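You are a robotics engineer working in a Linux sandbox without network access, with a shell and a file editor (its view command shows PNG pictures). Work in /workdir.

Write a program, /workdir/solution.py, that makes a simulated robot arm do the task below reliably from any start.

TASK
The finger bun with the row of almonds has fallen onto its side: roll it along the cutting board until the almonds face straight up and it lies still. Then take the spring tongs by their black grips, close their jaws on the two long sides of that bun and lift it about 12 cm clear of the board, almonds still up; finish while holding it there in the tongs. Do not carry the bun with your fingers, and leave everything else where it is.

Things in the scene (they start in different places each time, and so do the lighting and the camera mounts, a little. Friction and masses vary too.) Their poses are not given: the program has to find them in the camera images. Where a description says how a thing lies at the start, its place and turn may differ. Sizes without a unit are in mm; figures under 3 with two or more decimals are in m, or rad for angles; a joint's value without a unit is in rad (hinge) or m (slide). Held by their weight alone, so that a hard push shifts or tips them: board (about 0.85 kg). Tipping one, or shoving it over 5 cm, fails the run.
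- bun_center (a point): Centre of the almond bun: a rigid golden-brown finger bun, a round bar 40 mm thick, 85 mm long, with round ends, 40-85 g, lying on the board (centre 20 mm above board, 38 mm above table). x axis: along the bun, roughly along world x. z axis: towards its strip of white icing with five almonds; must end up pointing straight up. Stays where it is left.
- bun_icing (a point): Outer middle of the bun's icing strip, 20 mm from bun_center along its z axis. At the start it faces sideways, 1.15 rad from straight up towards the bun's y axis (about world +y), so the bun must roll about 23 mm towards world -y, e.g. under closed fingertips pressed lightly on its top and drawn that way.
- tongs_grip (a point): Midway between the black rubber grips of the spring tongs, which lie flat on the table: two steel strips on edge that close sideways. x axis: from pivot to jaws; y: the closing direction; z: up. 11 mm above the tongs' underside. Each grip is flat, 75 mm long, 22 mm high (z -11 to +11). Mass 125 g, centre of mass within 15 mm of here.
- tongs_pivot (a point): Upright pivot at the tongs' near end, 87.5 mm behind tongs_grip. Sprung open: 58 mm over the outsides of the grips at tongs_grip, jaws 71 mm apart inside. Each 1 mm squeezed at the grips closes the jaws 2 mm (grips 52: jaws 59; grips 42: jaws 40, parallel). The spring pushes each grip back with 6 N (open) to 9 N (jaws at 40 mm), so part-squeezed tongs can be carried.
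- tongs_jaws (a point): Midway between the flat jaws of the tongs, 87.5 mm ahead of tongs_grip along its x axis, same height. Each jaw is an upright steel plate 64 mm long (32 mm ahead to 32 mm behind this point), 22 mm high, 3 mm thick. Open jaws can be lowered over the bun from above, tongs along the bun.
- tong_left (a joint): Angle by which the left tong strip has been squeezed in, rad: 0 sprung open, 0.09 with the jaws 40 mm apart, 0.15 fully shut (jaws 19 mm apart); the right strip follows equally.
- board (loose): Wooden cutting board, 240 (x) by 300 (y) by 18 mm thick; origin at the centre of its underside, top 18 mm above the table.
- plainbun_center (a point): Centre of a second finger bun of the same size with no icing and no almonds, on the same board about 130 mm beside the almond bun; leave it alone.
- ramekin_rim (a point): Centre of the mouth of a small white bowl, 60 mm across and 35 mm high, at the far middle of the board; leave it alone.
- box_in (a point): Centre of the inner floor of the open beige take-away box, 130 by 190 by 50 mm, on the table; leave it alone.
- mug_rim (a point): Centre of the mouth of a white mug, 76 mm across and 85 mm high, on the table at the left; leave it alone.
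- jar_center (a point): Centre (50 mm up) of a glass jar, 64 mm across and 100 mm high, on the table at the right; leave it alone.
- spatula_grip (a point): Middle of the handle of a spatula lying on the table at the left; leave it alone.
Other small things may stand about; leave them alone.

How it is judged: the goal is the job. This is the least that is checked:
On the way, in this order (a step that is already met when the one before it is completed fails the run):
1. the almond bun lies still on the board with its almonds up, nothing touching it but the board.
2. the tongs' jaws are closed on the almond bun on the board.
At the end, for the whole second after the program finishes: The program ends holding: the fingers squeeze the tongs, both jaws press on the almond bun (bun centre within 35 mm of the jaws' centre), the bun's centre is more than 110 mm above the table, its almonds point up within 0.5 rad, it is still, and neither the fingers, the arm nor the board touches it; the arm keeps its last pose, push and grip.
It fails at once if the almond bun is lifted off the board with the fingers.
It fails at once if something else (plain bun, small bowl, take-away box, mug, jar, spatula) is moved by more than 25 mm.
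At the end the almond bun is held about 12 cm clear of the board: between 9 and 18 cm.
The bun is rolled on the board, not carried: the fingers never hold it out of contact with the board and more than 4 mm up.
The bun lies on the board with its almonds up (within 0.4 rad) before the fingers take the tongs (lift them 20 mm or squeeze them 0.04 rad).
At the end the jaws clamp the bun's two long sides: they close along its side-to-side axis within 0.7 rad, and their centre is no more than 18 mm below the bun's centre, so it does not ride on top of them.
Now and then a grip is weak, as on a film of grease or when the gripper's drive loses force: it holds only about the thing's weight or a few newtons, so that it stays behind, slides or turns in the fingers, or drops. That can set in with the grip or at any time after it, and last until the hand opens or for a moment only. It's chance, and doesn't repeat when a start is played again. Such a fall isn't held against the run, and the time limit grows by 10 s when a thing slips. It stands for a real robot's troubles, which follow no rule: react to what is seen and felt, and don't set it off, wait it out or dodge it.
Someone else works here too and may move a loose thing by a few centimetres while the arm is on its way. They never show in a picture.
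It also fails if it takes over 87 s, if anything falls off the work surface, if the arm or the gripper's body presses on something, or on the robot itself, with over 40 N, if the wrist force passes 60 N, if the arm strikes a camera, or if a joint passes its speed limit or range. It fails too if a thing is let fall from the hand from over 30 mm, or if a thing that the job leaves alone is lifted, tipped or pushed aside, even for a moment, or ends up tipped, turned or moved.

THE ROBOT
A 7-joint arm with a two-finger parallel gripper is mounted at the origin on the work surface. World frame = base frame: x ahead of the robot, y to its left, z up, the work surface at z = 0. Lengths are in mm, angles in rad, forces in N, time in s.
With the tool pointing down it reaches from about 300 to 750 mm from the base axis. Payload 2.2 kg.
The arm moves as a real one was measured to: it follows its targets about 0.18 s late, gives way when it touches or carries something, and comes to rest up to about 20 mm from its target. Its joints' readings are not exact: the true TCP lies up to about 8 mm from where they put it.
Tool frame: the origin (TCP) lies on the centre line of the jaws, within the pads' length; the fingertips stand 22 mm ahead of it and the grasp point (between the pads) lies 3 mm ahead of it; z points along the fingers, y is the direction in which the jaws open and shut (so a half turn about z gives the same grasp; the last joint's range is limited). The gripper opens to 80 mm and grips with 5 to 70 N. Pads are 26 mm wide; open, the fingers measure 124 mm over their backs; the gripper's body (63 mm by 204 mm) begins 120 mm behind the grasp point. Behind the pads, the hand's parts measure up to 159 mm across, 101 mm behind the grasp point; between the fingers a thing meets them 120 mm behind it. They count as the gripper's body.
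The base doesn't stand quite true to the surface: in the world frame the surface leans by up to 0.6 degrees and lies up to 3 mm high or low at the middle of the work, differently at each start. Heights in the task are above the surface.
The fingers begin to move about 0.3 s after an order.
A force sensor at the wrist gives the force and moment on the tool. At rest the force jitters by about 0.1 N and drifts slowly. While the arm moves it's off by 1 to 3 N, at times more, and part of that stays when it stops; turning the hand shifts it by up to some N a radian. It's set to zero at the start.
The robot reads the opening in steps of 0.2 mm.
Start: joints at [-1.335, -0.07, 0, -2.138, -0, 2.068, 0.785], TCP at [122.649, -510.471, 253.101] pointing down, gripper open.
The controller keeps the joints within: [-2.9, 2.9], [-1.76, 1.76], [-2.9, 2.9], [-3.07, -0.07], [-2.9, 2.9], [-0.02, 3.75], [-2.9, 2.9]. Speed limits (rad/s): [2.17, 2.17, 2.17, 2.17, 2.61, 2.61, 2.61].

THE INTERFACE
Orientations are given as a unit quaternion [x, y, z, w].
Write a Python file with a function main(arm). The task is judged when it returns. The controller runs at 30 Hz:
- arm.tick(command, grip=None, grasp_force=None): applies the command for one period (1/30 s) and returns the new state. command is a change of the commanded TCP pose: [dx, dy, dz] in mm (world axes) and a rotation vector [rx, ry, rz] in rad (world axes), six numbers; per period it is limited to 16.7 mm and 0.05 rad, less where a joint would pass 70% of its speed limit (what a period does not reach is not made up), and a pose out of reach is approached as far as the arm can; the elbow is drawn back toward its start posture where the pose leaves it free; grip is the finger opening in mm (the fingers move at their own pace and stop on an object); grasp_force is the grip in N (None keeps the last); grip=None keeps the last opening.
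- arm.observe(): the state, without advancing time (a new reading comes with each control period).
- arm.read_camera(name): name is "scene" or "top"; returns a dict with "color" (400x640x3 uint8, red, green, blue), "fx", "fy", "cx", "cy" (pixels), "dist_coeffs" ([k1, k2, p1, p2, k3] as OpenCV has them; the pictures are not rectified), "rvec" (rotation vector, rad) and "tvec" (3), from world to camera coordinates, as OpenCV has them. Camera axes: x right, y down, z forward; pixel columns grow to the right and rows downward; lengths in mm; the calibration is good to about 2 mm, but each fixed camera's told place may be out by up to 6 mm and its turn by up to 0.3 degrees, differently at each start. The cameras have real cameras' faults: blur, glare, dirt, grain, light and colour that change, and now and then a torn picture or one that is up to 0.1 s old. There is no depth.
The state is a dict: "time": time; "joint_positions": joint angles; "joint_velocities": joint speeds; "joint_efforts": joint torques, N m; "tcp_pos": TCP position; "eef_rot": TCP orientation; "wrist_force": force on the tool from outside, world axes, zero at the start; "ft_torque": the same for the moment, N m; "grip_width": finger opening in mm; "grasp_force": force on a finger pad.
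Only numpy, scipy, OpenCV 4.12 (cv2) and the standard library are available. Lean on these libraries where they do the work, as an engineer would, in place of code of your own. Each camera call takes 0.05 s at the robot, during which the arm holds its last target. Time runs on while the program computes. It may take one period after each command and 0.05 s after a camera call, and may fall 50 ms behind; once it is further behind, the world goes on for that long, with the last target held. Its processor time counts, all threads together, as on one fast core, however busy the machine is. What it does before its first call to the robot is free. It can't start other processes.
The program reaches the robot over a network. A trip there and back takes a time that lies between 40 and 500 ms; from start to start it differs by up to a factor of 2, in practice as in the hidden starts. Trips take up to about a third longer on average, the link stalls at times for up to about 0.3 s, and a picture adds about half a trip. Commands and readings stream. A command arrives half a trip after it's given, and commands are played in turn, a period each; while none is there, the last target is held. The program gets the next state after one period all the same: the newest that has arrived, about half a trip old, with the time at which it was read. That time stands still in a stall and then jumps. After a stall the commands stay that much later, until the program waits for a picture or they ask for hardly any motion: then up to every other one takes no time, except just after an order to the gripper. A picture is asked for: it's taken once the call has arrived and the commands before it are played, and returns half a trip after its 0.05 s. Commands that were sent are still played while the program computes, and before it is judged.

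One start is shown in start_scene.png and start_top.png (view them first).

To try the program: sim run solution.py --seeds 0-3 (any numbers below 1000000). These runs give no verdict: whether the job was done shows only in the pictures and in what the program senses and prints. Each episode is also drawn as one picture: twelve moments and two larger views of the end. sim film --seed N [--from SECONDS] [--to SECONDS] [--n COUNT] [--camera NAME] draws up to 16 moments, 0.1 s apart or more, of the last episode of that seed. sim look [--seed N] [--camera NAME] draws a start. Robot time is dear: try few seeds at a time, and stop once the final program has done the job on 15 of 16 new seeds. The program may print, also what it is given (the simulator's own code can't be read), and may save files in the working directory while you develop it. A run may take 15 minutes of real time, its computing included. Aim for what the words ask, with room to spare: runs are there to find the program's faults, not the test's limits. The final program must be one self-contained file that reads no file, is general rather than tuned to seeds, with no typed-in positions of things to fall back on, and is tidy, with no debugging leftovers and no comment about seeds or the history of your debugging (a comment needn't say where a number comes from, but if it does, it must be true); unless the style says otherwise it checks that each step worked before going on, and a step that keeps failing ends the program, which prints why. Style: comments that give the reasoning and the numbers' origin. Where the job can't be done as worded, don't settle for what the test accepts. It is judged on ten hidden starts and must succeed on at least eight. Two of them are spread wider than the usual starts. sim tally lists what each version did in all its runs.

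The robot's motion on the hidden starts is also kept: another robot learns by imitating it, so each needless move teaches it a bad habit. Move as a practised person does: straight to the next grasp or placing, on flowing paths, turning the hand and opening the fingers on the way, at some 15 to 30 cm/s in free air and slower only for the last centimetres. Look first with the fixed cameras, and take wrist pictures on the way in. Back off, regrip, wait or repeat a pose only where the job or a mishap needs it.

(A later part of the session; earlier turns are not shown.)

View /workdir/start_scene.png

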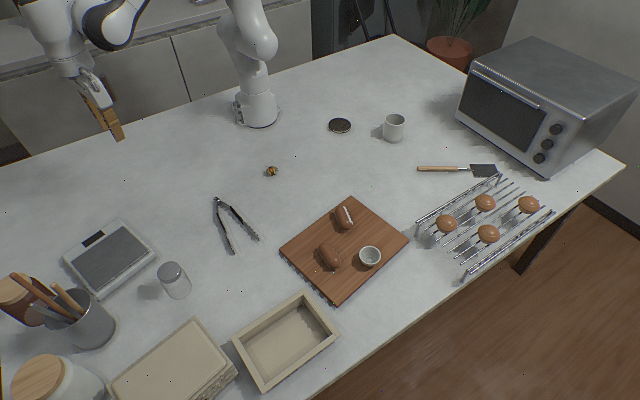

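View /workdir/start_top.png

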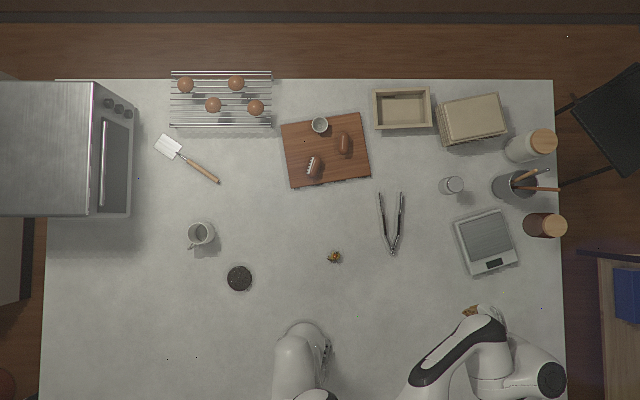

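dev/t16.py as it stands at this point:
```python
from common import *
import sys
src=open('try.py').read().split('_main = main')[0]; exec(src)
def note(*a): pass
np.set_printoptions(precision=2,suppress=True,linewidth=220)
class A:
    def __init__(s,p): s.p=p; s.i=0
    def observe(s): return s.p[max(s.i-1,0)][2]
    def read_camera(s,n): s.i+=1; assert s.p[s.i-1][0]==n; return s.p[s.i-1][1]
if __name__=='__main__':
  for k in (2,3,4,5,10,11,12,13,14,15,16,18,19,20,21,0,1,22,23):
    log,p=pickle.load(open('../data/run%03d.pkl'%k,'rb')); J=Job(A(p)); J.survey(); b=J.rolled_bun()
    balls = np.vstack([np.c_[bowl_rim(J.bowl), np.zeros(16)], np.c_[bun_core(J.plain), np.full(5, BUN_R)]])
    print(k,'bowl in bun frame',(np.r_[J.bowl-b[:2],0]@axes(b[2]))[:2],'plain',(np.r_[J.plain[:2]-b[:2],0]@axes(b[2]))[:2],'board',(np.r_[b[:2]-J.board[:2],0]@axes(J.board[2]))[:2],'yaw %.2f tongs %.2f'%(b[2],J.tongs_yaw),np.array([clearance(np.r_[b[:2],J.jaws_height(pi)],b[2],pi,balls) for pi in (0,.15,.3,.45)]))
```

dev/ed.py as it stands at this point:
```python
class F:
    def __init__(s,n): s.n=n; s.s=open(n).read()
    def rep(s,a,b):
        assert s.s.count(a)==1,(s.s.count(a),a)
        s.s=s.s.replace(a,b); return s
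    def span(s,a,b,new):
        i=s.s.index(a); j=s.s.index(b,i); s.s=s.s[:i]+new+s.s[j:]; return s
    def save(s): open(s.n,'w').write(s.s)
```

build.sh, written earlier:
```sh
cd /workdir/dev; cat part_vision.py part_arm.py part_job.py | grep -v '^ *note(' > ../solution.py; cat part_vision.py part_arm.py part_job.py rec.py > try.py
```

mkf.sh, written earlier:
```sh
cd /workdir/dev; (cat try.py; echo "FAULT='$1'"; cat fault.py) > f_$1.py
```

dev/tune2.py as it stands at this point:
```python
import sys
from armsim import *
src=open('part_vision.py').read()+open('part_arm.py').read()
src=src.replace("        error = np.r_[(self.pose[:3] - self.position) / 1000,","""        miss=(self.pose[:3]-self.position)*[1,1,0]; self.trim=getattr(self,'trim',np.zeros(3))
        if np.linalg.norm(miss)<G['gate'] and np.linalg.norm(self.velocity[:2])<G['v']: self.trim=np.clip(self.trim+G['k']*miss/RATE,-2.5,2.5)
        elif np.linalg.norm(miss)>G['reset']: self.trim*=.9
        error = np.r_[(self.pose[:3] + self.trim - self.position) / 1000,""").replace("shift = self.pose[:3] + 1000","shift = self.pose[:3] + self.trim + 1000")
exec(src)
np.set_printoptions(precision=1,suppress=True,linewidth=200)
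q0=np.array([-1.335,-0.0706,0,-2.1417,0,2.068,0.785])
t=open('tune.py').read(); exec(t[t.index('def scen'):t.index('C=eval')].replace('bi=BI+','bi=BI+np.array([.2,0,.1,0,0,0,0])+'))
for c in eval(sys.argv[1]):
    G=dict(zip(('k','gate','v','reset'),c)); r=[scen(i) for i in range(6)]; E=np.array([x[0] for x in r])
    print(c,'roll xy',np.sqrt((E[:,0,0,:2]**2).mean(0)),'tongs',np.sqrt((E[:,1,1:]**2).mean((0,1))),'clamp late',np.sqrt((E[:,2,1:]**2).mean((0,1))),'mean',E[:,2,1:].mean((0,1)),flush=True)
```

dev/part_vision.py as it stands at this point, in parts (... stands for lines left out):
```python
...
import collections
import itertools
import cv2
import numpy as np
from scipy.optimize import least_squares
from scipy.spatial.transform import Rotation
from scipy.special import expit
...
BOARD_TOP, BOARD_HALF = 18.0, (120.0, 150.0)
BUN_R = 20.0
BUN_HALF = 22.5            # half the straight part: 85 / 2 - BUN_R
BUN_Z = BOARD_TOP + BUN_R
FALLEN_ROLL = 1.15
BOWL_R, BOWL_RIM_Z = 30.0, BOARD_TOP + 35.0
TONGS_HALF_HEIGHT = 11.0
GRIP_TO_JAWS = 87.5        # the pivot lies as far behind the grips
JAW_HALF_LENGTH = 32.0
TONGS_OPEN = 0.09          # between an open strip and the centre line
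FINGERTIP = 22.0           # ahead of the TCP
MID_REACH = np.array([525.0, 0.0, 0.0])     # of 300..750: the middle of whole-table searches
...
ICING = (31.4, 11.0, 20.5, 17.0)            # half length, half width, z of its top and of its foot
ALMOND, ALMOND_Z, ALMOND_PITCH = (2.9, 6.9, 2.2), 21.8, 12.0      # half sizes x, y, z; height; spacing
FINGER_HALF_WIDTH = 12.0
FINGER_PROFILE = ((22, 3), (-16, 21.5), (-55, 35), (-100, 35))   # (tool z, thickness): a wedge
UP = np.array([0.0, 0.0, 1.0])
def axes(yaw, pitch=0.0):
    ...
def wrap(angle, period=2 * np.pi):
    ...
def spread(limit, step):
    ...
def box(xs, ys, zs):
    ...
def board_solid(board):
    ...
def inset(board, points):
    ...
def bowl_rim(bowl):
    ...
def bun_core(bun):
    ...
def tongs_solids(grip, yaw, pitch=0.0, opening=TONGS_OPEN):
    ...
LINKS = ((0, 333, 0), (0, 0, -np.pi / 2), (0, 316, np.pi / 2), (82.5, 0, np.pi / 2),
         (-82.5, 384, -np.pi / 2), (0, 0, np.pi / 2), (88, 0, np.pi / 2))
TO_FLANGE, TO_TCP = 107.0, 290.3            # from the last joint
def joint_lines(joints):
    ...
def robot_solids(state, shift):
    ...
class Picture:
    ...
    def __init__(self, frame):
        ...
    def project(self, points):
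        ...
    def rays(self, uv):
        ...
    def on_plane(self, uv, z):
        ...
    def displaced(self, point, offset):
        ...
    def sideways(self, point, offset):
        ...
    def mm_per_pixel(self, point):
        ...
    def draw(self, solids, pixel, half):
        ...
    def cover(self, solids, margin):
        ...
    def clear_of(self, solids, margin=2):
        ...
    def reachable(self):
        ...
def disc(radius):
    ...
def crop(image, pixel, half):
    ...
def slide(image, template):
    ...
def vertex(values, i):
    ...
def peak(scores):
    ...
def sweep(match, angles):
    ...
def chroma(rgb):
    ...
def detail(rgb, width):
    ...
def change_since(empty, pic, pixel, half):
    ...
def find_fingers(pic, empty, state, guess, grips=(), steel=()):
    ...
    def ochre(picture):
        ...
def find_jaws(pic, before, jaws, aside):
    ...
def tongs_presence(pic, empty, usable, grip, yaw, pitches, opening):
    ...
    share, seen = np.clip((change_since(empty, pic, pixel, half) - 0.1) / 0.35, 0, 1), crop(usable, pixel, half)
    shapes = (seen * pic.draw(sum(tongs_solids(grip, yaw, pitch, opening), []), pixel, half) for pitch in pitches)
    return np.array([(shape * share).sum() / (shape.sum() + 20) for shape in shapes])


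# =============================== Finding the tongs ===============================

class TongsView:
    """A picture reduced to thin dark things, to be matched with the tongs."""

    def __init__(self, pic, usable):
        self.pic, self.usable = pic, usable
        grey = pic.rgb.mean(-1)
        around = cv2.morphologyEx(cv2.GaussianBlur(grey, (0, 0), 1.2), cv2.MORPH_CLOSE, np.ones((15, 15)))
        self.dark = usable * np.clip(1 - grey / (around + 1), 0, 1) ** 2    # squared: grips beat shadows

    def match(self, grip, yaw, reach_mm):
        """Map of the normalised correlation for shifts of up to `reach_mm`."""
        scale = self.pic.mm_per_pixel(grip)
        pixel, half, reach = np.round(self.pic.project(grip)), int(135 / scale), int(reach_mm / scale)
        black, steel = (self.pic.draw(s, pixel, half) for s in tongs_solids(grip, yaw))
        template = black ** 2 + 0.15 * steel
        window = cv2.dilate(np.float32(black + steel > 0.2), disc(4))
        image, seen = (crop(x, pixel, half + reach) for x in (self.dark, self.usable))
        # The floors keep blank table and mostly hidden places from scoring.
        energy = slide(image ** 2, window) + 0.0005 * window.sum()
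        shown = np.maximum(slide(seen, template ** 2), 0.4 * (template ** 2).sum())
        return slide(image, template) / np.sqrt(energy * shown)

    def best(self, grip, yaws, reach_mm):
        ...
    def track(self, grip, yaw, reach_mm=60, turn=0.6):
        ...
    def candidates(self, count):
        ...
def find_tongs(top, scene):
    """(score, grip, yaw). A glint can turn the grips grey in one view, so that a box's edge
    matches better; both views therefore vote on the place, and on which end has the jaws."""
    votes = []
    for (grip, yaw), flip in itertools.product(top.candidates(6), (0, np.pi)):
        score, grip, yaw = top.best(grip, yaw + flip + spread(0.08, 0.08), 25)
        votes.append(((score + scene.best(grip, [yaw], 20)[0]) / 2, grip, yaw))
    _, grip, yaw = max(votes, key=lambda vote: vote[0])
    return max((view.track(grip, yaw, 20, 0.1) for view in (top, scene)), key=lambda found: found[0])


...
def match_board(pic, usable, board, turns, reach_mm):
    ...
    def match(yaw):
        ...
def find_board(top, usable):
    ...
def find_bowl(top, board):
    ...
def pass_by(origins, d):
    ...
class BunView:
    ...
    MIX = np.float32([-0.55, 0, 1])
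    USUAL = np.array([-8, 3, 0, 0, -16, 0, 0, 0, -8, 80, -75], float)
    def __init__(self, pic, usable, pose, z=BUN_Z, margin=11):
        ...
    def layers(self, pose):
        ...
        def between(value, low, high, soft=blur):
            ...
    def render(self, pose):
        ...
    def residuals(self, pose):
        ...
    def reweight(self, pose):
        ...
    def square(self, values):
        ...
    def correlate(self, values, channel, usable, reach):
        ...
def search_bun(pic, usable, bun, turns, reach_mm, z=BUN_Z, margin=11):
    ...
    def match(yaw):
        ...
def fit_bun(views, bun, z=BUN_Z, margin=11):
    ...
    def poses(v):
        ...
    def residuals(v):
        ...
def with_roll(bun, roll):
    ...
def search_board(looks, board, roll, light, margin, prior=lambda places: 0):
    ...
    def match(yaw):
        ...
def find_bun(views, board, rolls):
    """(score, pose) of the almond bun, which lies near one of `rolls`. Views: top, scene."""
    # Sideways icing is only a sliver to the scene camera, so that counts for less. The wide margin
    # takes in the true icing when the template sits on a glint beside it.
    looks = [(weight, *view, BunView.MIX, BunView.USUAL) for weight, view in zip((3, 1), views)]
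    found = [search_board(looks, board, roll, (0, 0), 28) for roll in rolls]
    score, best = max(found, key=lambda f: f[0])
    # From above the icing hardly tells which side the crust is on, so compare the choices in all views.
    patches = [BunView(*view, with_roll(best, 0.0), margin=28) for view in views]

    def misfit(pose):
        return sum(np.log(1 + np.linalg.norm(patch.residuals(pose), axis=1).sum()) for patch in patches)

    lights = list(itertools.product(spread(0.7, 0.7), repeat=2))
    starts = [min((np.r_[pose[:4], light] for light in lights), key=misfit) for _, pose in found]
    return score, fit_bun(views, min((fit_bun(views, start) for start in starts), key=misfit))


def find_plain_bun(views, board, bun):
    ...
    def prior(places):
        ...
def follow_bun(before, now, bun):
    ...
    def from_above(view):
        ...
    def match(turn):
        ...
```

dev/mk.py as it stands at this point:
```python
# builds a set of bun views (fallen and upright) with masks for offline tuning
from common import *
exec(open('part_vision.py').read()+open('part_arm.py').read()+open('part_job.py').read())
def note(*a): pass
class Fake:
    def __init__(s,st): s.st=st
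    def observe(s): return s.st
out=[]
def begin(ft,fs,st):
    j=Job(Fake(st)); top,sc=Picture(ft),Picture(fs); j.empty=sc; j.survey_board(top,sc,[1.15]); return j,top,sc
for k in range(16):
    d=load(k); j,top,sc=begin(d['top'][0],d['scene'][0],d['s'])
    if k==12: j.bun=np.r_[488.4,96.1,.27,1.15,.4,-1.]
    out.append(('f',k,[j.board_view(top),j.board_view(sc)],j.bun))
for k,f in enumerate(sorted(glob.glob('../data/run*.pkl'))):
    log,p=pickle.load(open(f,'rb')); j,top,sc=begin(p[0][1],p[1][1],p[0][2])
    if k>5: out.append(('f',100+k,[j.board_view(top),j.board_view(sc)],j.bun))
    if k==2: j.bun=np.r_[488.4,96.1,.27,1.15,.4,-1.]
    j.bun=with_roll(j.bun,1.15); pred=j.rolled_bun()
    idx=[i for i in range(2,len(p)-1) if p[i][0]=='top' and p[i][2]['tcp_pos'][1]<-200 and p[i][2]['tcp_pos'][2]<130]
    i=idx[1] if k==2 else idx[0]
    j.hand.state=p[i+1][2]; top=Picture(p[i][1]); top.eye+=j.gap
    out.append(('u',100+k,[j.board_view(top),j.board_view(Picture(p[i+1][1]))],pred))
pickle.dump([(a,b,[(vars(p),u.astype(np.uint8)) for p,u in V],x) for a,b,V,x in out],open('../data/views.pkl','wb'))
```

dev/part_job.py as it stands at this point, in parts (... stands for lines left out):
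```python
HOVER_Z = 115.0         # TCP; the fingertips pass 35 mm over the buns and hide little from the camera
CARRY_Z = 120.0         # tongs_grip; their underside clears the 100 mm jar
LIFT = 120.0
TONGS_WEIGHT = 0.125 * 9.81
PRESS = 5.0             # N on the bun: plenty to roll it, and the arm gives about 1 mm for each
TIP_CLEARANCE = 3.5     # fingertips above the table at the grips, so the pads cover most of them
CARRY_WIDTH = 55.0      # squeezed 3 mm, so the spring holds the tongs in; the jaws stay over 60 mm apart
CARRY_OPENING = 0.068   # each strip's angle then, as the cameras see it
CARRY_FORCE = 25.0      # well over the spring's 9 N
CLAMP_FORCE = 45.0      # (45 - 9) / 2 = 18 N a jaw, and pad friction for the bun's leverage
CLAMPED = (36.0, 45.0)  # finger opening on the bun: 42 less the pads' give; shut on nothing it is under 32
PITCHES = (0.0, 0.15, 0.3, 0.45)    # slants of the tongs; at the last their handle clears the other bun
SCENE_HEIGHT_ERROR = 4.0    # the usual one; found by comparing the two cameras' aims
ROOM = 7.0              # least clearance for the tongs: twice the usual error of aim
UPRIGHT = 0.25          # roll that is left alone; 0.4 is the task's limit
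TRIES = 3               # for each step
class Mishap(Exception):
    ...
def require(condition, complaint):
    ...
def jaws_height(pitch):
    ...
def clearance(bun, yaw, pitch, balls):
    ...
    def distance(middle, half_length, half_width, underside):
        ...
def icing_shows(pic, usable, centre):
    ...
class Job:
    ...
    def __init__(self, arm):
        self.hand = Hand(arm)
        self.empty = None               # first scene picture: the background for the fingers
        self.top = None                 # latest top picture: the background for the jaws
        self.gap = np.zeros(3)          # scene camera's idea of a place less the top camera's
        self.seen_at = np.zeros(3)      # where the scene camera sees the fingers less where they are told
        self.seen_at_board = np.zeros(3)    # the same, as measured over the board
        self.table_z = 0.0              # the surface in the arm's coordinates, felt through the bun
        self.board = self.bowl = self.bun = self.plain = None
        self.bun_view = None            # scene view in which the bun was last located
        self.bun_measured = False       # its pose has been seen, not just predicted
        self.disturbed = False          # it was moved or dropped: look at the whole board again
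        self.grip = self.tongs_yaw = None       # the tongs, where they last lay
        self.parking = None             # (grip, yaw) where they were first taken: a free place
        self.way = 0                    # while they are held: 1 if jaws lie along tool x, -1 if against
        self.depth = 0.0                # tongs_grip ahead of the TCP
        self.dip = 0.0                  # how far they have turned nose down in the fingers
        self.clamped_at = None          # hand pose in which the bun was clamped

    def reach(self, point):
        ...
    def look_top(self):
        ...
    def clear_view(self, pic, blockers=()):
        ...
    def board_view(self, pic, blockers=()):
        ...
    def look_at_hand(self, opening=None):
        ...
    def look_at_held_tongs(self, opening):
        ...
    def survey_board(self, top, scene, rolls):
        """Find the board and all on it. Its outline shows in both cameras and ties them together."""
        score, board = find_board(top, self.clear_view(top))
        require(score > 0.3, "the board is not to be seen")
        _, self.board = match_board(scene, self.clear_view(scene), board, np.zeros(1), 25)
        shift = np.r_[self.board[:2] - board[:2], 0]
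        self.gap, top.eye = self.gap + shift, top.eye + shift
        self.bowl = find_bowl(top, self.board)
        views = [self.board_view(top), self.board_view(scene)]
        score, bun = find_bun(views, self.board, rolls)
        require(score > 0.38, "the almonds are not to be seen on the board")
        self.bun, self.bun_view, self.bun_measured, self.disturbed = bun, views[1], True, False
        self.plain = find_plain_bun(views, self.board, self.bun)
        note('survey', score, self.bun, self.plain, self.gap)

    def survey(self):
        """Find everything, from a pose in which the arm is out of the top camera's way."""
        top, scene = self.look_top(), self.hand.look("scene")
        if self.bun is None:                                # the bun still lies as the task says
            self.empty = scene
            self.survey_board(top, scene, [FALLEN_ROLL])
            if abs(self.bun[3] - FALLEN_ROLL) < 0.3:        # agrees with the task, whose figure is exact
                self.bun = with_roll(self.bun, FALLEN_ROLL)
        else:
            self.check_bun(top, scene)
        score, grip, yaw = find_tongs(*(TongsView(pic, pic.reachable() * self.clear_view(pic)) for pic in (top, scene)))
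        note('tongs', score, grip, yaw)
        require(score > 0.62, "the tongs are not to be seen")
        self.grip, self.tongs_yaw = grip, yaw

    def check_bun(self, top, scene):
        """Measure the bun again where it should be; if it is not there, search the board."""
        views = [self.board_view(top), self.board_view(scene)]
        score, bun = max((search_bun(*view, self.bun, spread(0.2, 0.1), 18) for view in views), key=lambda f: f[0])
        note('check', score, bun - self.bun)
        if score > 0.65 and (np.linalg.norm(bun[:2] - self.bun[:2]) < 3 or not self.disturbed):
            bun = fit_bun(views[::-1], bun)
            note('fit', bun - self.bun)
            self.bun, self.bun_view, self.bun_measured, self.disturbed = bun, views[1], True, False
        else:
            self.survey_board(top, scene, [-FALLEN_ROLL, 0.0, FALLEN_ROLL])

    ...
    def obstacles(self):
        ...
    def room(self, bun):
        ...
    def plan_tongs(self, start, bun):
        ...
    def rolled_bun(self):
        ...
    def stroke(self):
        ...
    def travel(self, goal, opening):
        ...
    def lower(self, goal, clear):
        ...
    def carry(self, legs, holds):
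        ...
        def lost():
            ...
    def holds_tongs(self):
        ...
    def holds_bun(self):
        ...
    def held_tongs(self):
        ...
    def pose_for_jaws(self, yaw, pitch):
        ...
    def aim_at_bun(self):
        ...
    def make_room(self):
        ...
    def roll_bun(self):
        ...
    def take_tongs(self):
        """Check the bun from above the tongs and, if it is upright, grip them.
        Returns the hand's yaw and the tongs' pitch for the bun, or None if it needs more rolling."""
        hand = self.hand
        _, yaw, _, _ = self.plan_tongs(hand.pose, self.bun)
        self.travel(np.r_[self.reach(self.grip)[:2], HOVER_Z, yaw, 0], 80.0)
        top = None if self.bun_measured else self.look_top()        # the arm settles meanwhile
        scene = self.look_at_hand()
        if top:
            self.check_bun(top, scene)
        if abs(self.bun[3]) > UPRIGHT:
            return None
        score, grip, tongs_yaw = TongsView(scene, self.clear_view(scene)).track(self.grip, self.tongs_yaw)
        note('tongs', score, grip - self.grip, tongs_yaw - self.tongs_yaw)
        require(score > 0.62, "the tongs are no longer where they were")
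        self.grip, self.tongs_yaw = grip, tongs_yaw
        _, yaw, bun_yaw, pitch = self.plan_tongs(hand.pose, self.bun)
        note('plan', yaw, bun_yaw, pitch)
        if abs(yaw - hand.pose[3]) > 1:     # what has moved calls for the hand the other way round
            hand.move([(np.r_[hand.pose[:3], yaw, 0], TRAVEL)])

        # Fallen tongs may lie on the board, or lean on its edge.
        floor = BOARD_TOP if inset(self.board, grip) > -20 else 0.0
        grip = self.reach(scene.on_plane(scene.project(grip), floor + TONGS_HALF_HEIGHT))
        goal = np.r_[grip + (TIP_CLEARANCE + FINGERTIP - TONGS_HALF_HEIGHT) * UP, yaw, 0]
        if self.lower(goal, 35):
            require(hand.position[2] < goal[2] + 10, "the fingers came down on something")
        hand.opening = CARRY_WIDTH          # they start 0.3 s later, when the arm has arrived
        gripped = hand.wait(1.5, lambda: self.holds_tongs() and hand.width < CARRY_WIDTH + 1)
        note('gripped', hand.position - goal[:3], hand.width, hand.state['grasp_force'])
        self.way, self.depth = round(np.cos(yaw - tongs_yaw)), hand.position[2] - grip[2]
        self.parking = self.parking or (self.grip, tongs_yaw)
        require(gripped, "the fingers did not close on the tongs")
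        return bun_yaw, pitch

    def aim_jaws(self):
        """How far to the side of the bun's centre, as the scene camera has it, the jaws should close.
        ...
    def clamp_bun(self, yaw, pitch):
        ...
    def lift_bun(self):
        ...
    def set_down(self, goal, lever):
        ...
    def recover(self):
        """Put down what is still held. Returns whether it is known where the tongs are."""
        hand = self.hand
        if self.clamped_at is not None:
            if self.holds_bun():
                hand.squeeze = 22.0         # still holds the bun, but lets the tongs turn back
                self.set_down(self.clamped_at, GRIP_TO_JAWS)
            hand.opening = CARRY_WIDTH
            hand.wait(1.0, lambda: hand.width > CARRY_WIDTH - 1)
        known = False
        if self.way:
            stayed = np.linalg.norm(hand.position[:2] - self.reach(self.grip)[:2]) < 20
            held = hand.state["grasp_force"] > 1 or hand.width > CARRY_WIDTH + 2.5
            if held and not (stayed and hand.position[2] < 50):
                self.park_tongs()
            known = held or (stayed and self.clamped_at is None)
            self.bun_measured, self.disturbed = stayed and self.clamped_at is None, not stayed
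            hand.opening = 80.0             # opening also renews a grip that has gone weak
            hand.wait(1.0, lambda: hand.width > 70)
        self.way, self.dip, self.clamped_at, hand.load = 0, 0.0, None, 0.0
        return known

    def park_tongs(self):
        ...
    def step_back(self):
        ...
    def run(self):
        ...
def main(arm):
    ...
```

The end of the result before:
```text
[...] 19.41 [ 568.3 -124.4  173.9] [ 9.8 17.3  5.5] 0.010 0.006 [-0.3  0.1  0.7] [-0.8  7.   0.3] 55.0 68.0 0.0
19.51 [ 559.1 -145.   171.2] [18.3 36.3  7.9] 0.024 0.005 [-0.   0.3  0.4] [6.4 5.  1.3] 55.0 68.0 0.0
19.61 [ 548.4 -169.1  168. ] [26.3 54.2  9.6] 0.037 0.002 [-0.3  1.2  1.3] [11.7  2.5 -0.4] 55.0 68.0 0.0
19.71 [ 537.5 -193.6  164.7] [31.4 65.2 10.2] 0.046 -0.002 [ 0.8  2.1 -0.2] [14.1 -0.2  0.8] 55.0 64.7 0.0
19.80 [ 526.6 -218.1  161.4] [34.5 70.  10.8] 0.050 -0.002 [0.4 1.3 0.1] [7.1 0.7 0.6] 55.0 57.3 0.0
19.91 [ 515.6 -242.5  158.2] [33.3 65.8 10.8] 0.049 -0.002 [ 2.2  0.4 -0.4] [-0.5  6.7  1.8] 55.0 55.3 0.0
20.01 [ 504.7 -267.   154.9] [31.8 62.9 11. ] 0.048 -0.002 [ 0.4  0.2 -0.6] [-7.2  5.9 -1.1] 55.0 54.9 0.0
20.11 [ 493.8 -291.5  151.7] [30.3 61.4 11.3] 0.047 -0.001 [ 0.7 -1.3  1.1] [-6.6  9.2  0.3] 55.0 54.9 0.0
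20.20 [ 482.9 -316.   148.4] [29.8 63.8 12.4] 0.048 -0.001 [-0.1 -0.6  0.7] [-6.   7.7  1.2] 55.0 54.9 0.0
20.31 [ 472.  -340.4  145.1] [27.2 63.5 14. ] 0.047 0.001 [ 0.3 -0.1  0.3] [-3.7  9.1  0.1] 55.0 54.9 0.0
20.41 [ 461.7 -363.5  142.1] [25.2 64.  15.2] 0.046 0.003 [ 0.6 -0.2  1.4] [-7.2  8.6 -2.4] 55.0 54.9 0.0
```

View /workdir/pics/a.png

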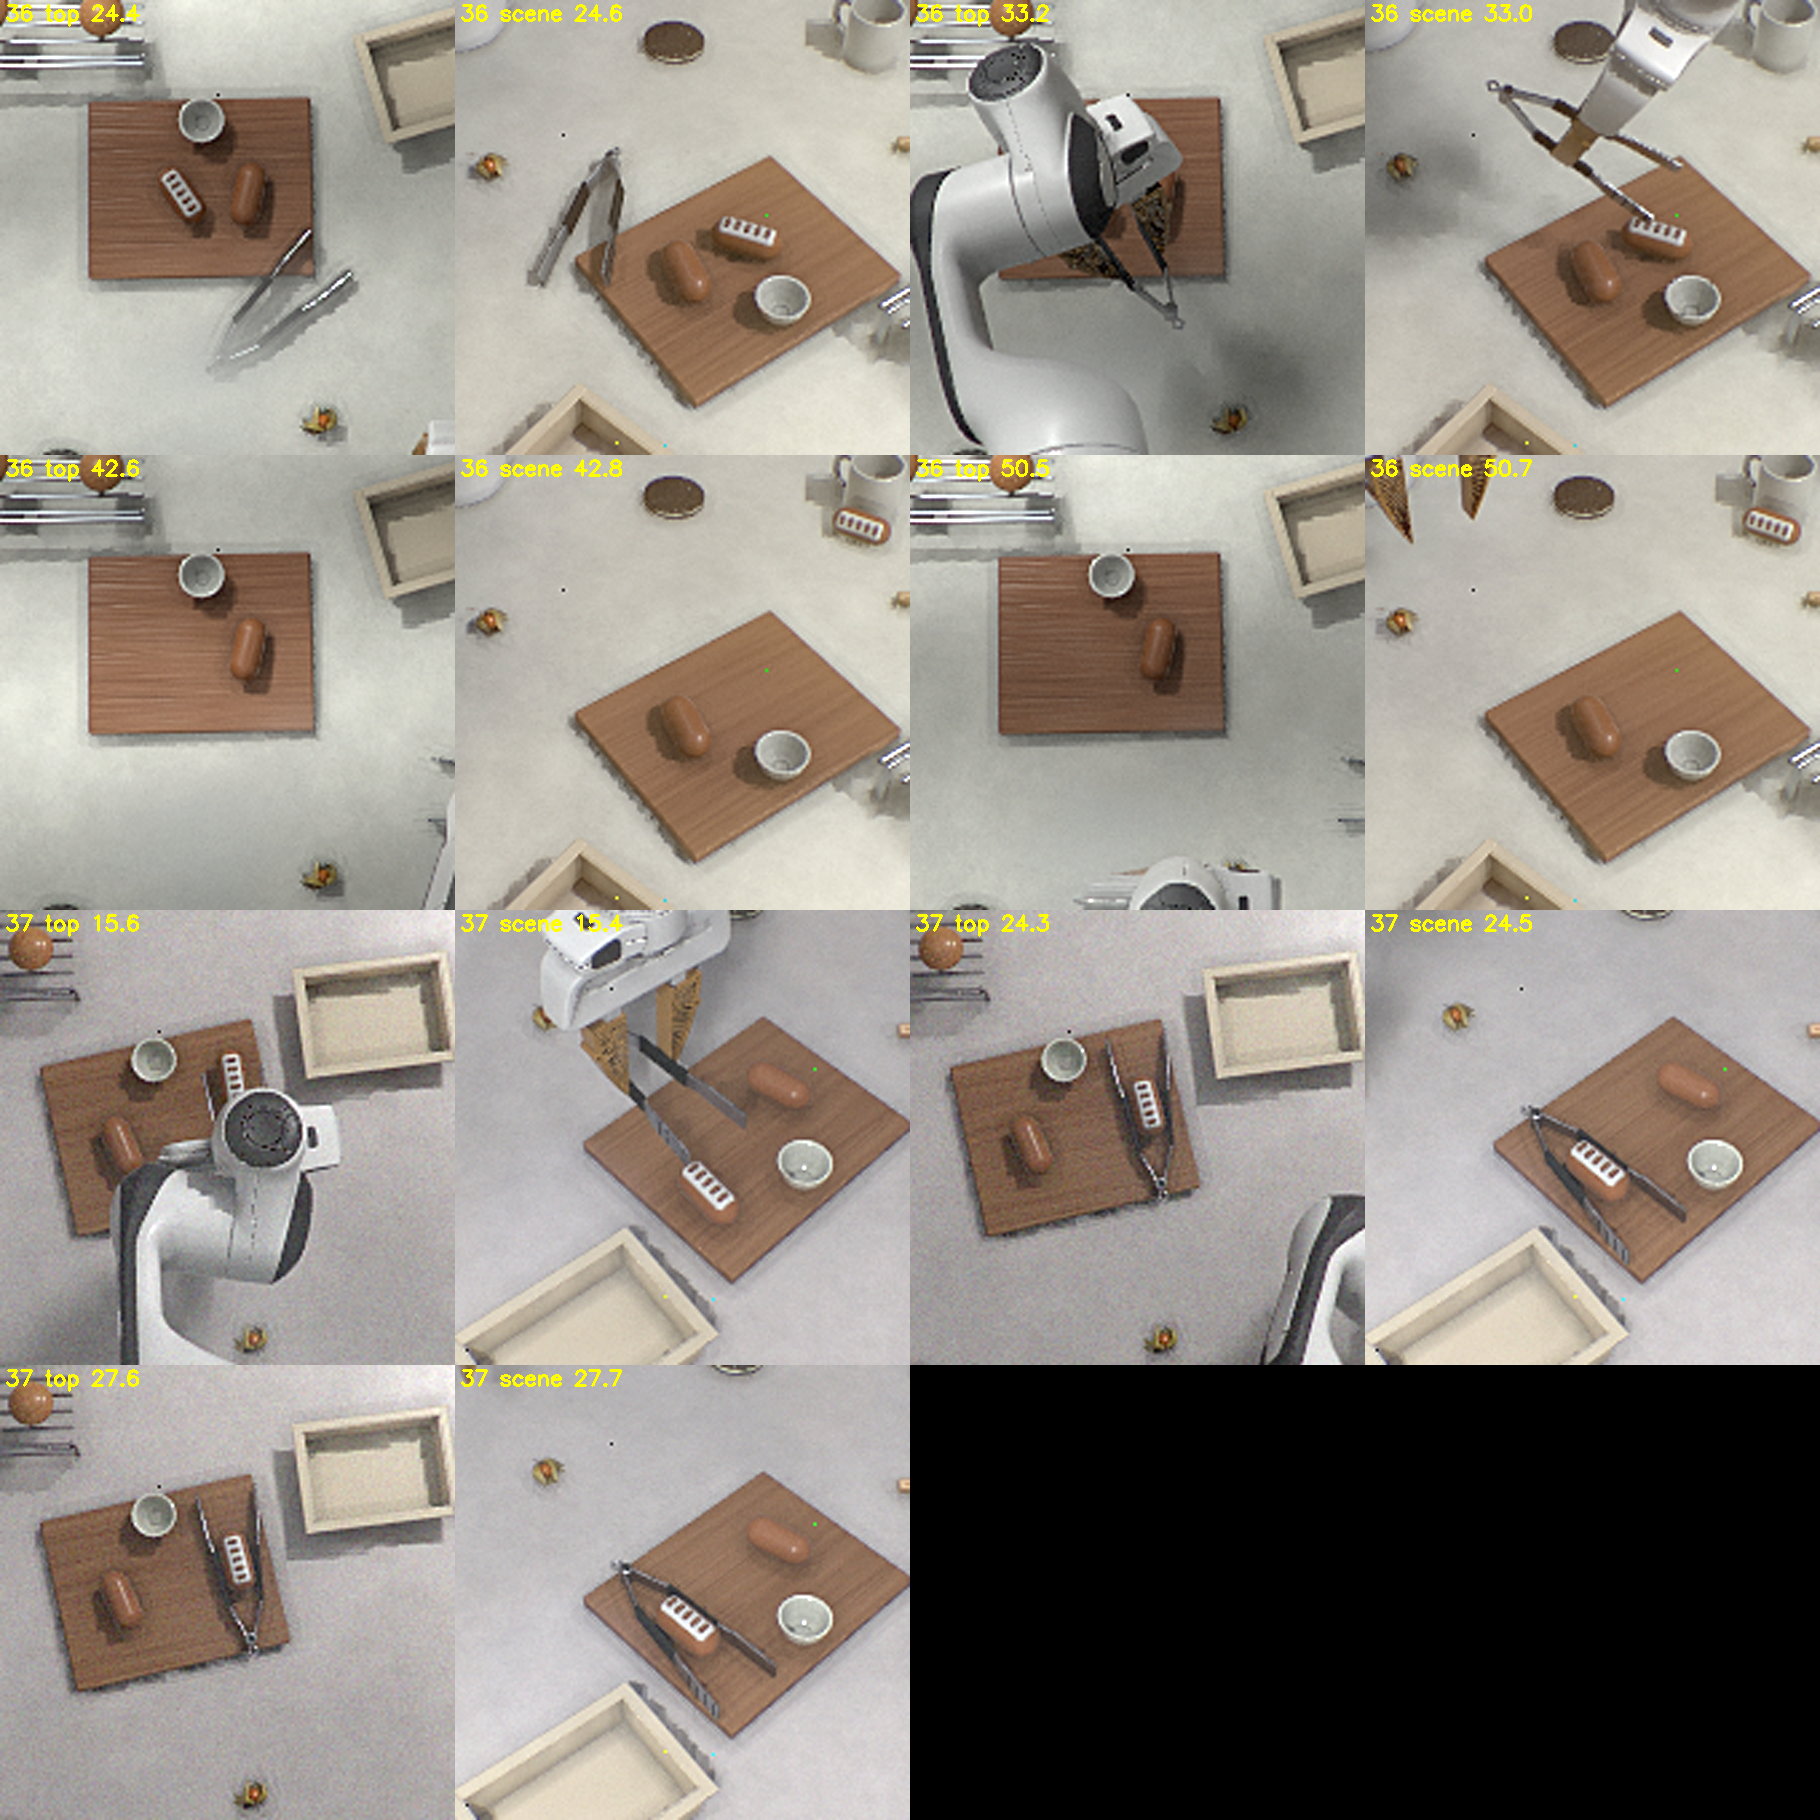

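```bash
cd /workdir/dev; cat > t28.py <<'E'
from t16 import *
def pair(p,t): return [min((x for x in p if x[0]==cam),key=lambda x:abs(x[2]['time']-t-.3)) for cam in ('top','scene')]
log,p=pickle.load(open('../data/run037.pkl','rb')); J=Job(A(p)); J.survey(); a,b=pair(p,27.4); top=Picture(a[1]); top.eye+=J.gap; sc=Picture(b[1]); J.hand.state=b[2]
V=[TongsView(q,q.reachable()*J.clear_view(q)) for q in (top,sc)]
for v in V: print(v.track(np.array([620,-100,29.]),.15,40,.3))
print(V[0].candidates(6))
ims=[cv2.resize(np.uint8((crop(v.dark,v.pic.project([620,-100,29.]),70)*600).clip(0,255)),None,fx=4,fy=4) for v in V]
save('a.png',np.dstack([np.hstack(ims)]*3))
for k,ts in ((36,(42.3,50.3,68.4,76.4,24.2)),(37,(24.1,)),(23,(28.7,)),(22,(22.4,31.9))):
  log,p=pickle.load(open('../data/run%03d.pkl'%k,'rb')); J=Job(A(p)); J.survey(); g=J.gap.copy()
  for t in ts:
    a,b=pair(p,t); top=Picture(a[1]); top.eye+=g; J.gap=g.copy(); sc=Picture(b[1]); J.hand.state=b[2]
    J.survey_board(top,sc,[-1.15,0,1.15]); print(k,t,J.bun,[round(search_bun(*J.board_view(q),J.bun,np.zeros(1),8)[0],2) for q in (top,sc)])
for k in range(25):
    d=load(k); p=[('top',d['top'][0],d['s']),('scene',d['scene'][0],d['s'])]; J=Job(A(p)); J.survey()
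    print([round(float(search_bun(*J.board_view(q),J.bun,np.zeros(1),8)[0]),2) for q in (J.top,J.empty)],end='')
E
python3 t28.py
```

View /workdir/pics/a.png

```text
(np.float32(0.6062954), array([ 621.78, -100.48,   29.  ]), np.float64(0.30009840652346614))
(np.float32(0.6682996), array([ 604.27, -103.84,   29.  ]), np.float64(0.15731725871562957))
[(array([845.03, 197.15,  11.  ]), np.float64(-1.375)), (array([ 634.93, -152.59,   11.  ]), np.float64(-2.875)), (array([ 822.69, -235.69,   11.  ]), np.float64(1.625)), (array([562.39, 336.42,  11.  ]), np.float64(-2.125)), (array([ 762.66, -399.98,   11.  ]), np.float64(-2.625)), (array([566.51,  53.92,  11.  ]), np.float64(-2.75))]
36 42.3 [524.07 -66.72  -1.58  -1.56  -0.69   0.82] [np.float32(0.33), np.float32(0.15)]
36 50.3 [507.23 -68.56  -1.58  -0.19  -0.71  -0.26] [np.float32(0.66), np.float32(0.08)]
36 68.4 [523.8  -65.06  -1.57  -1.54  -0.63   0.81] [np.float32(0.31), np.float32(0.14)]
36 76.4 [525.15 -69.95  -1.58  -1.58  -0.51   0.57] [np.float32(0.28), np.float32(0.13)]
36 24.2 [602.08  72.4    0.6   -0.06   0.78   0.51] [np.float32(0.94), np.float32(0.91)]
37 24.1 [625.57 -99.44   0.22  -0.08   0.4   -0.77] [np.float32(0.87), np.float32(0.91)]
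23 28.7 [598.3  236.94  -0.49  -0.11   0.54   0.12] [np.float32(0.96), np.float32(0.83)]
22 22.4 [578.89 -20.56   0.3   -0.09  -0.2   -0.98] [np.float32(0.92), np.float32(0.87)]
22 31.9 [568.71 -19.28   0.94   0.16   0.69   0.95] [np.float32(0.95), np.float32(0.88)]
[0.87, 0.55][0.91, 0.79][0.87, 0.45][0.95, 0.58][0.83, 0.78][0.94, 0.35][0.88, 0.5][0.93, 0.66][0.92, 0.44][0.8, 0.57][0.91, 0.44][0.92, 0.31][0.76, 0.6][0.88, 0.88][0.91, 0.55][0.9, 0.62][0.88, 0.57][0.91, 0.59][0.86, 0.64][0.83, 0.81][0.81, 0.83][0.75, 0.68][0.94, 0.84][0.73, 0.62][0.91, 0.51]
```

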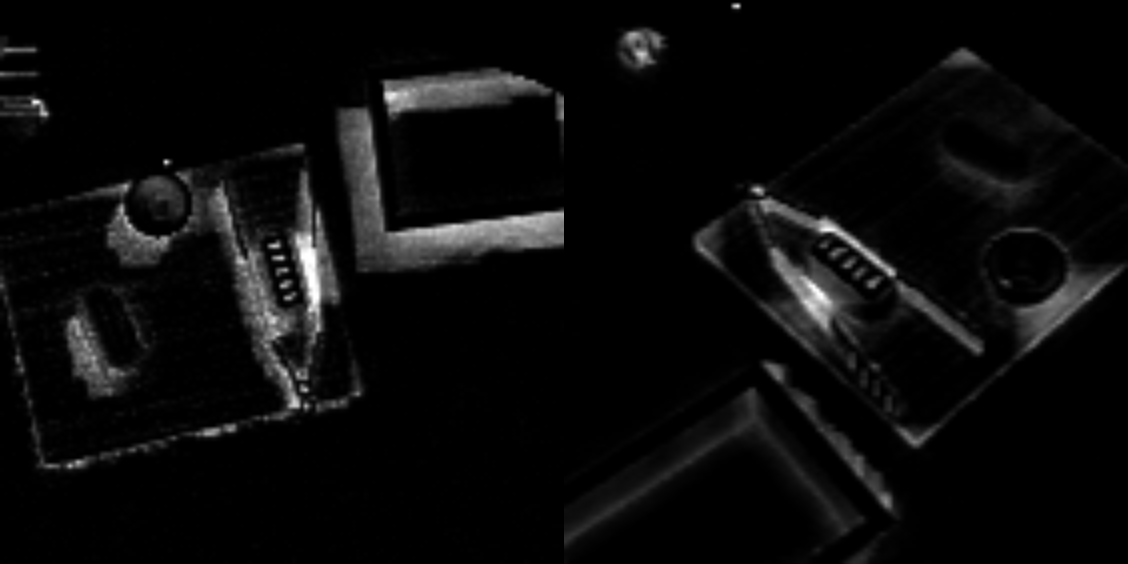

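```bash
cd /workdir/dev; python3 - <<'E'
from ed import F
f=F('part_vision.py')
f.span("class TongsView:","    def match(self, grip",'''class TongsView:
    """A picture reduced to thin dark things, less known `clutter`, to be matched with the tongs."""

    def __init__(self, pic, usable, clutter=0.0):
        self.pic, self.usable = pic, usable
        grey = pic.rgb.mean(-1)
        around = cv2.morphologyEx(cv2.GaussianBlur(grey, (0, 0), 1.2), cv2.MORPH_CLOSE, np.ones((15, 15)))
        dark = np.clip(1 - grey / (around + 1), 0, 1) ** 2          # squared: grips beat shadows
        self.dark = usable * np.maximum(dark - clutter, 0)

    def clutter(self, grip, yaw):
        """All but the tongs. On the board they would be no plainer than its edges or the box's."""
        return cv2.GaussianBlur(self.dark, (0, 0), 0.7) * self.pic.clear_of(sum(tongs_solids(grip, yaw), []), 12)

''')
f.rep("scene.best(grip, [yaw], 20)[0]","scene.best(grip, [yaw], 30)[0]").rep("view.track(grip, yaw, 20, 0.1)","view.track(grip, yaw, 30, 0.1)")
f.rep("    score, best = max(found, key=lambda f: f[0])\n","    _, best = max(found, key=lambda f: f[0])\n")
f.rep("    return score, fit_bun(views, min((fit_bun(views, start) for start in starts), key=misfit))",
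"""    bun = fit_bun(views, min((fit_bun(views, start) for start in starts), key=misfit))
    return np.mean([search_bun(*view, bun, np.zeros(1), 8)[0] for view in views]), bun""")
f.save()
f=F('part_job.py')
f.rep('require(score > 0.38, "the almonds','require(score > 0.47, "the almonds')
f.rep("        self.gap = np.zeros(3) ","        self.clutter = (0.0, 0.0)       # dark things that are not the tongs: top, scene\n        self.gap = np.zeros(3) ")
f.span("        if self.bun is None:   ","    def check_bun",'''        first = self.grip is None
        if first:                                           # the bun still lies as the task says
            self.empty = scene
            self.survey_board(top, scene, [FALLEN_ROLL])
            if abs(self.bun[3] - FALLEN_ROLL) < 0.3:        # agrees with the task, whose figure is exact
                self.bun = with_roll(self.bun, FALLEN_ROLL)
        else:
            self.check_bun(top, scene)
        views = [TongsView(pic, pic.reachable() * self.clear_view(pic), clutter)
                 for pic, clutter in zip((top, scene), self.clutter)]
        score, grip, yaw = find_tongs(*views)
        note('tongs', score, grip, yaw)
        require(score > 0.55, "the tongs are not to be seen")
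        self.grip, self.tongs_yaw = grip, yaw
        if first:
            self.clutter = [view.clutter(grip, yaw) for view in views]

''')
f.rep("score, grip, tongs_yaw = TongsView(scene, self.clear_view(scene)).track(self.grip, self.tongs_yaw)","view = TongsView(scene, self.clear_view(scene), self.clutter[1])\n        score, grip, tongs_yaw = view.track(self.grip, self.tongs_yaw)")
f.rep('require(score > 0.62, "the tongs are no longer','require(score > 0.55, "the tongs are no longer')
f.rep('''        floor = BOARD_TOP if inset(self.board, grip) > -20 else 0.0
''','''        aslant = self.parking and inset(self.board, np.vstack(tongs_solids(grip, tongs_yaw)[1])).max() > 5
        floor = BOARD_TOP if aslant and inset(self.board, grip) > -20 else 0.0
''')
f.rep('''        require(gripped, "the fingers did not close on the tongs")
''','''        require(gripped, "the fingers did not close on the tongs")
        if aslant:                          # crooked jaws would squeeze the bun out like a pip
            self.grip = self.parking[0]
            raise Mishap("the tongs must be laid flat and gripped afresh")
''')
f.rep('''held = hand.state["grasp_force"] > 1 or hand.width > CARRY_WIDTH + 2.5''','''held = hand.state["grasp_force"] > 1''')
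f.save()
E
sh build.sh; cat > t28.py <<'E'
from t16 import *
def pair(p,t): return [min((x for x in p if x[0]==cam),key=lambda x:abs(x[2]['time']-t-.3)) for cam in ('top','scene')]
for k,t in ((37,27.4),(36,24.2),(36,50.3),(36,76.4)):
    log,p=pickle.load(open('../data/run%03d.pkl'%k,'rb')); J=Job(A(p)); J.survey(); a,b=pair(p,t); top=Picture(a[1]); top.eye+=J.gap; sc=Picture(b[1]); J.hand.state=b[2]
    V=[TongsView(q,q.reachable()*J.clear_view(q),c) for q,c in zip((top,sc),J.clutter)]
    r=find_tongs(*V); print(k,r,V[1].track(*r[1:]))
for k in (0,6,8,9,10,11,12,13,14,16,17,18,19,20,21,22,23,24,28,29,30,34,35,36,37):
    log,p=pickle.load(open('../data/run%03d.pkl'%k,'rb')); J=Job(A(p)); J.survey(); b=p[4]; sc=Picture(b[1]); J.hand.state=b[2]
    r=[TongsView(sc,J.clear_view(sc),c).track(J.grip,J.tongs_yaw) for c in (0,J.clutter[1])]; print(k,'%.2f %.2f'%(r[0][0],r[1][0]),(r[0][1]-r[1][1])[:2],end=' | ')
E
python3 t28.py
```

```text
37 (np.float32(0.66601163), array([593.44, -96.78,  11.  ]), np.float64(0.16519532412290575)) (np.float32(0.6699252), array([592.97, -96.73,  11.  ]), np.float64(0.14200969845056538))
36 (np.float32(0.7709808), array([447.03, -35.85,  11.  ]), np.float64(5.493928204877772)) (np.float32(0.7710793), array([447.02, -36.04,  11.  ]), np.float64(5.487401471464434))
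36 (np.float32(0.92272407), array([ 405.43, -367.01,   11.  ]), np.float64(1.4688839145749808)) (np.float32(0.9246589), array([ 405.08, -367.27,   11.  ]), np.float64(1.471013044845313))
36 (np.float32(0.9192659), array([ 410.19, -374.1 ,   11.  ]), np.float64(1.515549813825637)) (np.float32(0.9229436), array([ 410.19, -373.45,   11.  ]), np.float64(1.5156124113406984))
0 0.90 0.90 [0. 0.] | 6 0.85 0.85 [0. 0.] | 8 0.83 0.83 [0. 0.] | 9 0.91 0.91 [0. 0.] | 10 0.90 0.90 [0. 0.] | 11 0.89 0.89 [0. 0.] | 12 0.91 0.91 [0. 0.] | 13 0.89 0.89 [0. 0.] | 14 0.90 0.90 [0. 0.] | 16 0.89 0.89 [0. 0.] | 17 0.90 0.90 [0. 0.] | 18 0.90 0.90 [0. 0.] | 19 0.88 0.88 [-0.  0.] | 20 0.91 0.91 [0. 0.] | 21 0.87 0.87 [0. 0.] | 22 0.88 0.88 [0. 0.] | 23 0.90 0.90 [0. 0.] | 24 0.86 0.86 [0. 0.] | 28 0.91 0.91 [0. 0.] | 29 0.90 0.90 [0. 0.] | 30 0.92 0.92 [0. 0.] | 34 0.89 0.89 [ 0. -0.] | 35 0.92 0.92 [0. 0.] | 36 0.91 0.91 [0. 0.] | 37 0.84 0.84 [0. 0.] |
```

```bash
cd /workdir/dev; for f in drop dropall; do sh mkf.sh $f; done; cd ..; sim run dev/f_drop.py --seeds 22; sim run dev/f_dropall.py --seeds 25
```

```text
seed 22: ran (63.73 s, 2.46 s of it while the program computed)
  peaks (forces smoothed over 0.04 s; joint_speed as a share of its limit): {'wrist_N': 10.26, 'joint_speed': 0.69}
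  printed:
    0.0 survey 0.75 [586.72  92.54   0.6    1.07   0.78   0.5 ] [602.63 -13.31  -0.24] [-2.04  3.34  0.  ]
    0.0 tongs 0.92 [ 408.95 -375.5    11.  ] -1.62
    0.0 room 13.84 25.60
    5.1 fingers 0.95 [-4.53 -1.2   2.76]
    5.1 follow 0.98 [ 0.11 -0.02 -0.    0.    0.    0.  ]
    6.9 touch [ 1.05 -0.72  0.65]
    8.6 rolled [0.73 0.17 0.49]
    11.7 fingers 0.93 [-1.74  6.76  4.48]
    11.7 check 0.91 [ 3.43 -0.84  0.    0.    0.    0.  ]
    11.7 fit [ 4.08 -1.32  0.   -0.04  0.45  0.31]
    11.7 tongs 0.91 [-0.1  -0.44  0.  ] 0.00
    11.7 plan -1.62 0.60 0.45
    14.1 gripped [1.89 0.13 0.45] 55.58 6.15
    FAULT drop 15.8
    16.4 s: the tongs slipped from the fingers
    18.5 check 0.96 [ 0.26 -0.24 -0.01  0.    0.    0.  ]
    18.5 fit [ 0.35 -0.34 -0.    0.02  0.01 -0.02]
    18.5 tongs 0.67 [455.49 -23.63  11.  ] 1.92
    21.5 fingers 0.96 [-4.08  1.66  3.78]
    21.5 tongs 0.68 [ 0.99  0.45 -0.  ] -0.03
    21.5 plan 1.89 0.60 0.45
    23.1 s: the fingers came down on something
    25.0 check 0.95 [ 0.62 -0.11 -0.    0.    0.    0.  ]
    25.0 fit [ 0.88 -0.29  0.    0.02  0.01 -0.02]
    25.0 tongs 0.67 [454.94 -22.87  11.  ] 1.94
    27.2 fingers 0.95 [-3.47  1.48  3.25]
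    27.2 tongs 0.68 [ 2.08 -1.78  0.  ] -0.06
    27.2 plan 1.87 0.60 0.45
    29.6 gripped [3.24 0.69 3.49] 55.73 7.14
    32.1 fingers 0.73 [-6.52  3.48  6.44]
    32.1 dip -0.20 0.52 0.45
    32.5 s: the tongs have turned in the fingers
    38.2 fingers 0.87 [-3.66  8.08  6.52]
    38.2 check 0.90 [ 1.81 -0.1  -0.    0.    0.    0.  ]
    38.2 fit [ 1.8   0.23  0.01 -0.   -0.18 -0.1 ]
    38.2 tongs 0.82 [ 5.68  0.94 -0.  ] 0.01
    38.2 plan 1.54 0.61 0.45
    40.9 gripped [ 0.73 -0.98  0.63] 55.73 6.00
    44.1 fingers 0.84 [-2.53  1.29  2.47]
    44.1 dip 0.40 0.44 0.34
    44.4 s: the tongs have turned in the fingers
    51.1 fingers 0.92 [-1.84  7.98  5.12]
    51.1 check 0.96 [ 0.09 -0.18 -0.01  0.    0.    0.  ]
    51.1 fit [-0.35  0.53  0.   -0.03 -0.11 -0.06]
    51.1 tongs 0.80 [-2.21 10.33 -0.  ] 0.01
    51.1 plan 1.53 0.61 0.45
    54.2 gripped [ 1.48 -0.15  0.48] 55.58 6.10
    57.2 fingers 0.85 [-2.66  1.33  2.58]
    57.2 dip -0.30 0.43 0.33
    57.4 s: the tongs have turned in the fingers
    Gave up: the tongs have turned in the fingers, 3 times.
    run 38
seed 22 drawn, picture: /workdir/pics/film_77_22.png
1 run
seed 25: ran (65.65 s, 4.1 s of it while the program computed)
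  peaks (forces smoothed over 0.04 s; joint_speed as a share of its limit): {'wrist_N': 5.52, 'joint_speed': 0.67}
  printed:
    0.0 survey 0.76 [659.11 -74.31   0.11   1.25   0.63  -0.83] [577.2   52.86   0.41] [ 7.58 -3.96  0.  ]
    0.0 tongs 0.85 [ 450.01 -393.54   11.  ] -0.08
    0.0 room 34.92 12.89
    4.8 fingers 0.61 [-1.11 -5.94 -1.97]
    4.8 follow 0.84 [ 0.91  0.   -0.    0.    0.    0.  ]
    5.9 touch [-0.39 -0.63  3.4 ]
    7.5 rolled [0.72 0.8  0.05]
    10.4 fingers 0.97 [1.4  2.56 0.16]
    10.4 check 0.92 [-1.29 -1.59  0.    0.    0.    0.  ]
    10.4 fit [-1.29 -1.36  0.01 -0.01  0.08  0.08]
    10.4 tongs 0.84 [-4.13  1.45  0.  ] -0.01
    10.4 plan -0.08 0.12 0.00
    12.8 gripped [ 0.2  -0.65  0.5 ] 55.73 5.88
    15.2 fingers 0.87 [-0.45 -0.71  0.  ]
    15.2 dip 0.00 0.80 0.80
    15.2 bun 0.94 [-0.03 -0.03 -0.    0.    0.    0.  ]
    15.2 aim 0.07 -3.08 0.67 5.03 ray 0.46 table 3.40
    17.7 clamped [ 0.61 -0.54 -0.64] 39.41 44.99
    FAULT dropall 18.4
    18.9 s: the bun slipped from the jaws
    24.0 fingers 0.97 [0.88 2.24 0.4 ]
    24.0 check 0.48 [-8.36 25.98 -0.03  0.    0.    0.  ]
    24.0 survey 0.66 [628.59 -97.26   0.07   1.16   0.39  -1.72] [578.81  48.66   0.43] [ 7.23 -3.85  0.  ]
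    24.0 room 28.08 44.42
    27.6 fingers 0.22 [-26.09   1.4   20.02]
    27.6 follow 0.83 [ 0.48 -0.06  0.    0.    0.    0.  ]
    29.0 touch [-0.8   0.79  0.24]
    30.6 rolled [ 0.68  0.94 -2.7 ]
    32.6 fingers 0.96 [-0.64  0.61  0.76]
    32.6 check 0.79 [-0.06  2.89 -0.2   0.    0.    0.  ]
    32.6 fit [ 2.19  4.95 -0.15 -0.18  0.29  1.12]
    32.6 tongs 0.22 [-117.21  -24.6     0.  ] -0.39
    32.9 s: the tongs are no longer where they were
    35.0 check 0.79 [-2.43  1.06  0.02  0.    0.    0.  ]
    35.0 fit [-0.13  0.78  0.02 -0.05  0.11 -0.  ]
    35.0 tongs 0.76 [598.51 -93.54  11.  ] 0.02
    38.4 fingers 0.52 [-2.47 -4.92 -0.48]
    38.4 tongs 0.77 [-0.05  0.18  0.  ] -0.01
    38.4 plan 0.01 -0.05 0.00
    40.8 gripped [ 0.5  -0.    0.08] 55.58 5.71
    40.8 s: the tongs must be laid flat and gripped afresh
    46.4 fingers 0.97 [0.85 2.55 0.57]
    46.4 check 0.94 [-0.32 13.36 -0.02  0.    0.    0.  ]
    46.4 survey 0.93 [632.64 -99.2   -0.08  -0.3    0.63  -0.74] [575.62  53.83   0.41] [ 7.31 -3.92  0.  ]
    46.4 room 41.50 47.22
    50.0 fingers 0.56 [-13.56  -0.58   9.79]
    50.0 follow 0.95 [ 0.17 -0.03 -0.    0.    0.    0.  ]
    51.6 touch [-0.37 -0.82 -0.55]
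    52.5 rolled [ 2.64 -0.47  0.58]
    55.1 fingers 0.97 [1.03 2.9  0.6 ]
    55.1 check 0.87 [ 2.38  0.93 -0.    0.    0.    0.  ]
    55.1 fit [ 2.22  0.97 -0.   -0.    0.07 -0.03]
    55.1 tongs 0.84 [-3.74  7.66  0.  ] 0.01
    55.1 plan -0.07 -0.08 0.00
    57.8 gripped [-0.2  -0.25  0.5 ] 55.58 6.06
    60.3 fingers 0.87 [-0.68 -1.32 -0.12]
    60.3 dip 0.00 0.74 0.74
    60.3 bun 0.93 [ 0.04 -0.09  0.    0.    0.    0.  ]
    60.3 aim 0.03 -0.17 0.40 1.57 ray 0.36 table 3.08
    62.6 clamped [ 0.08 -0.6  -0.11] 39.41 45.02
    64.1 fingers 0.84 [-0.89 -2.98 -0.74]
    64.1 dip 0.00 0.80 0.80
    64.1 lifted [0.84 0.86 0.81] roll was -0.00
    Done: the bun is held in the tongs, almonds up.
    run 39
seed 25 drawn, picture: /workdir/pics/film_78_25.png
1 run
```

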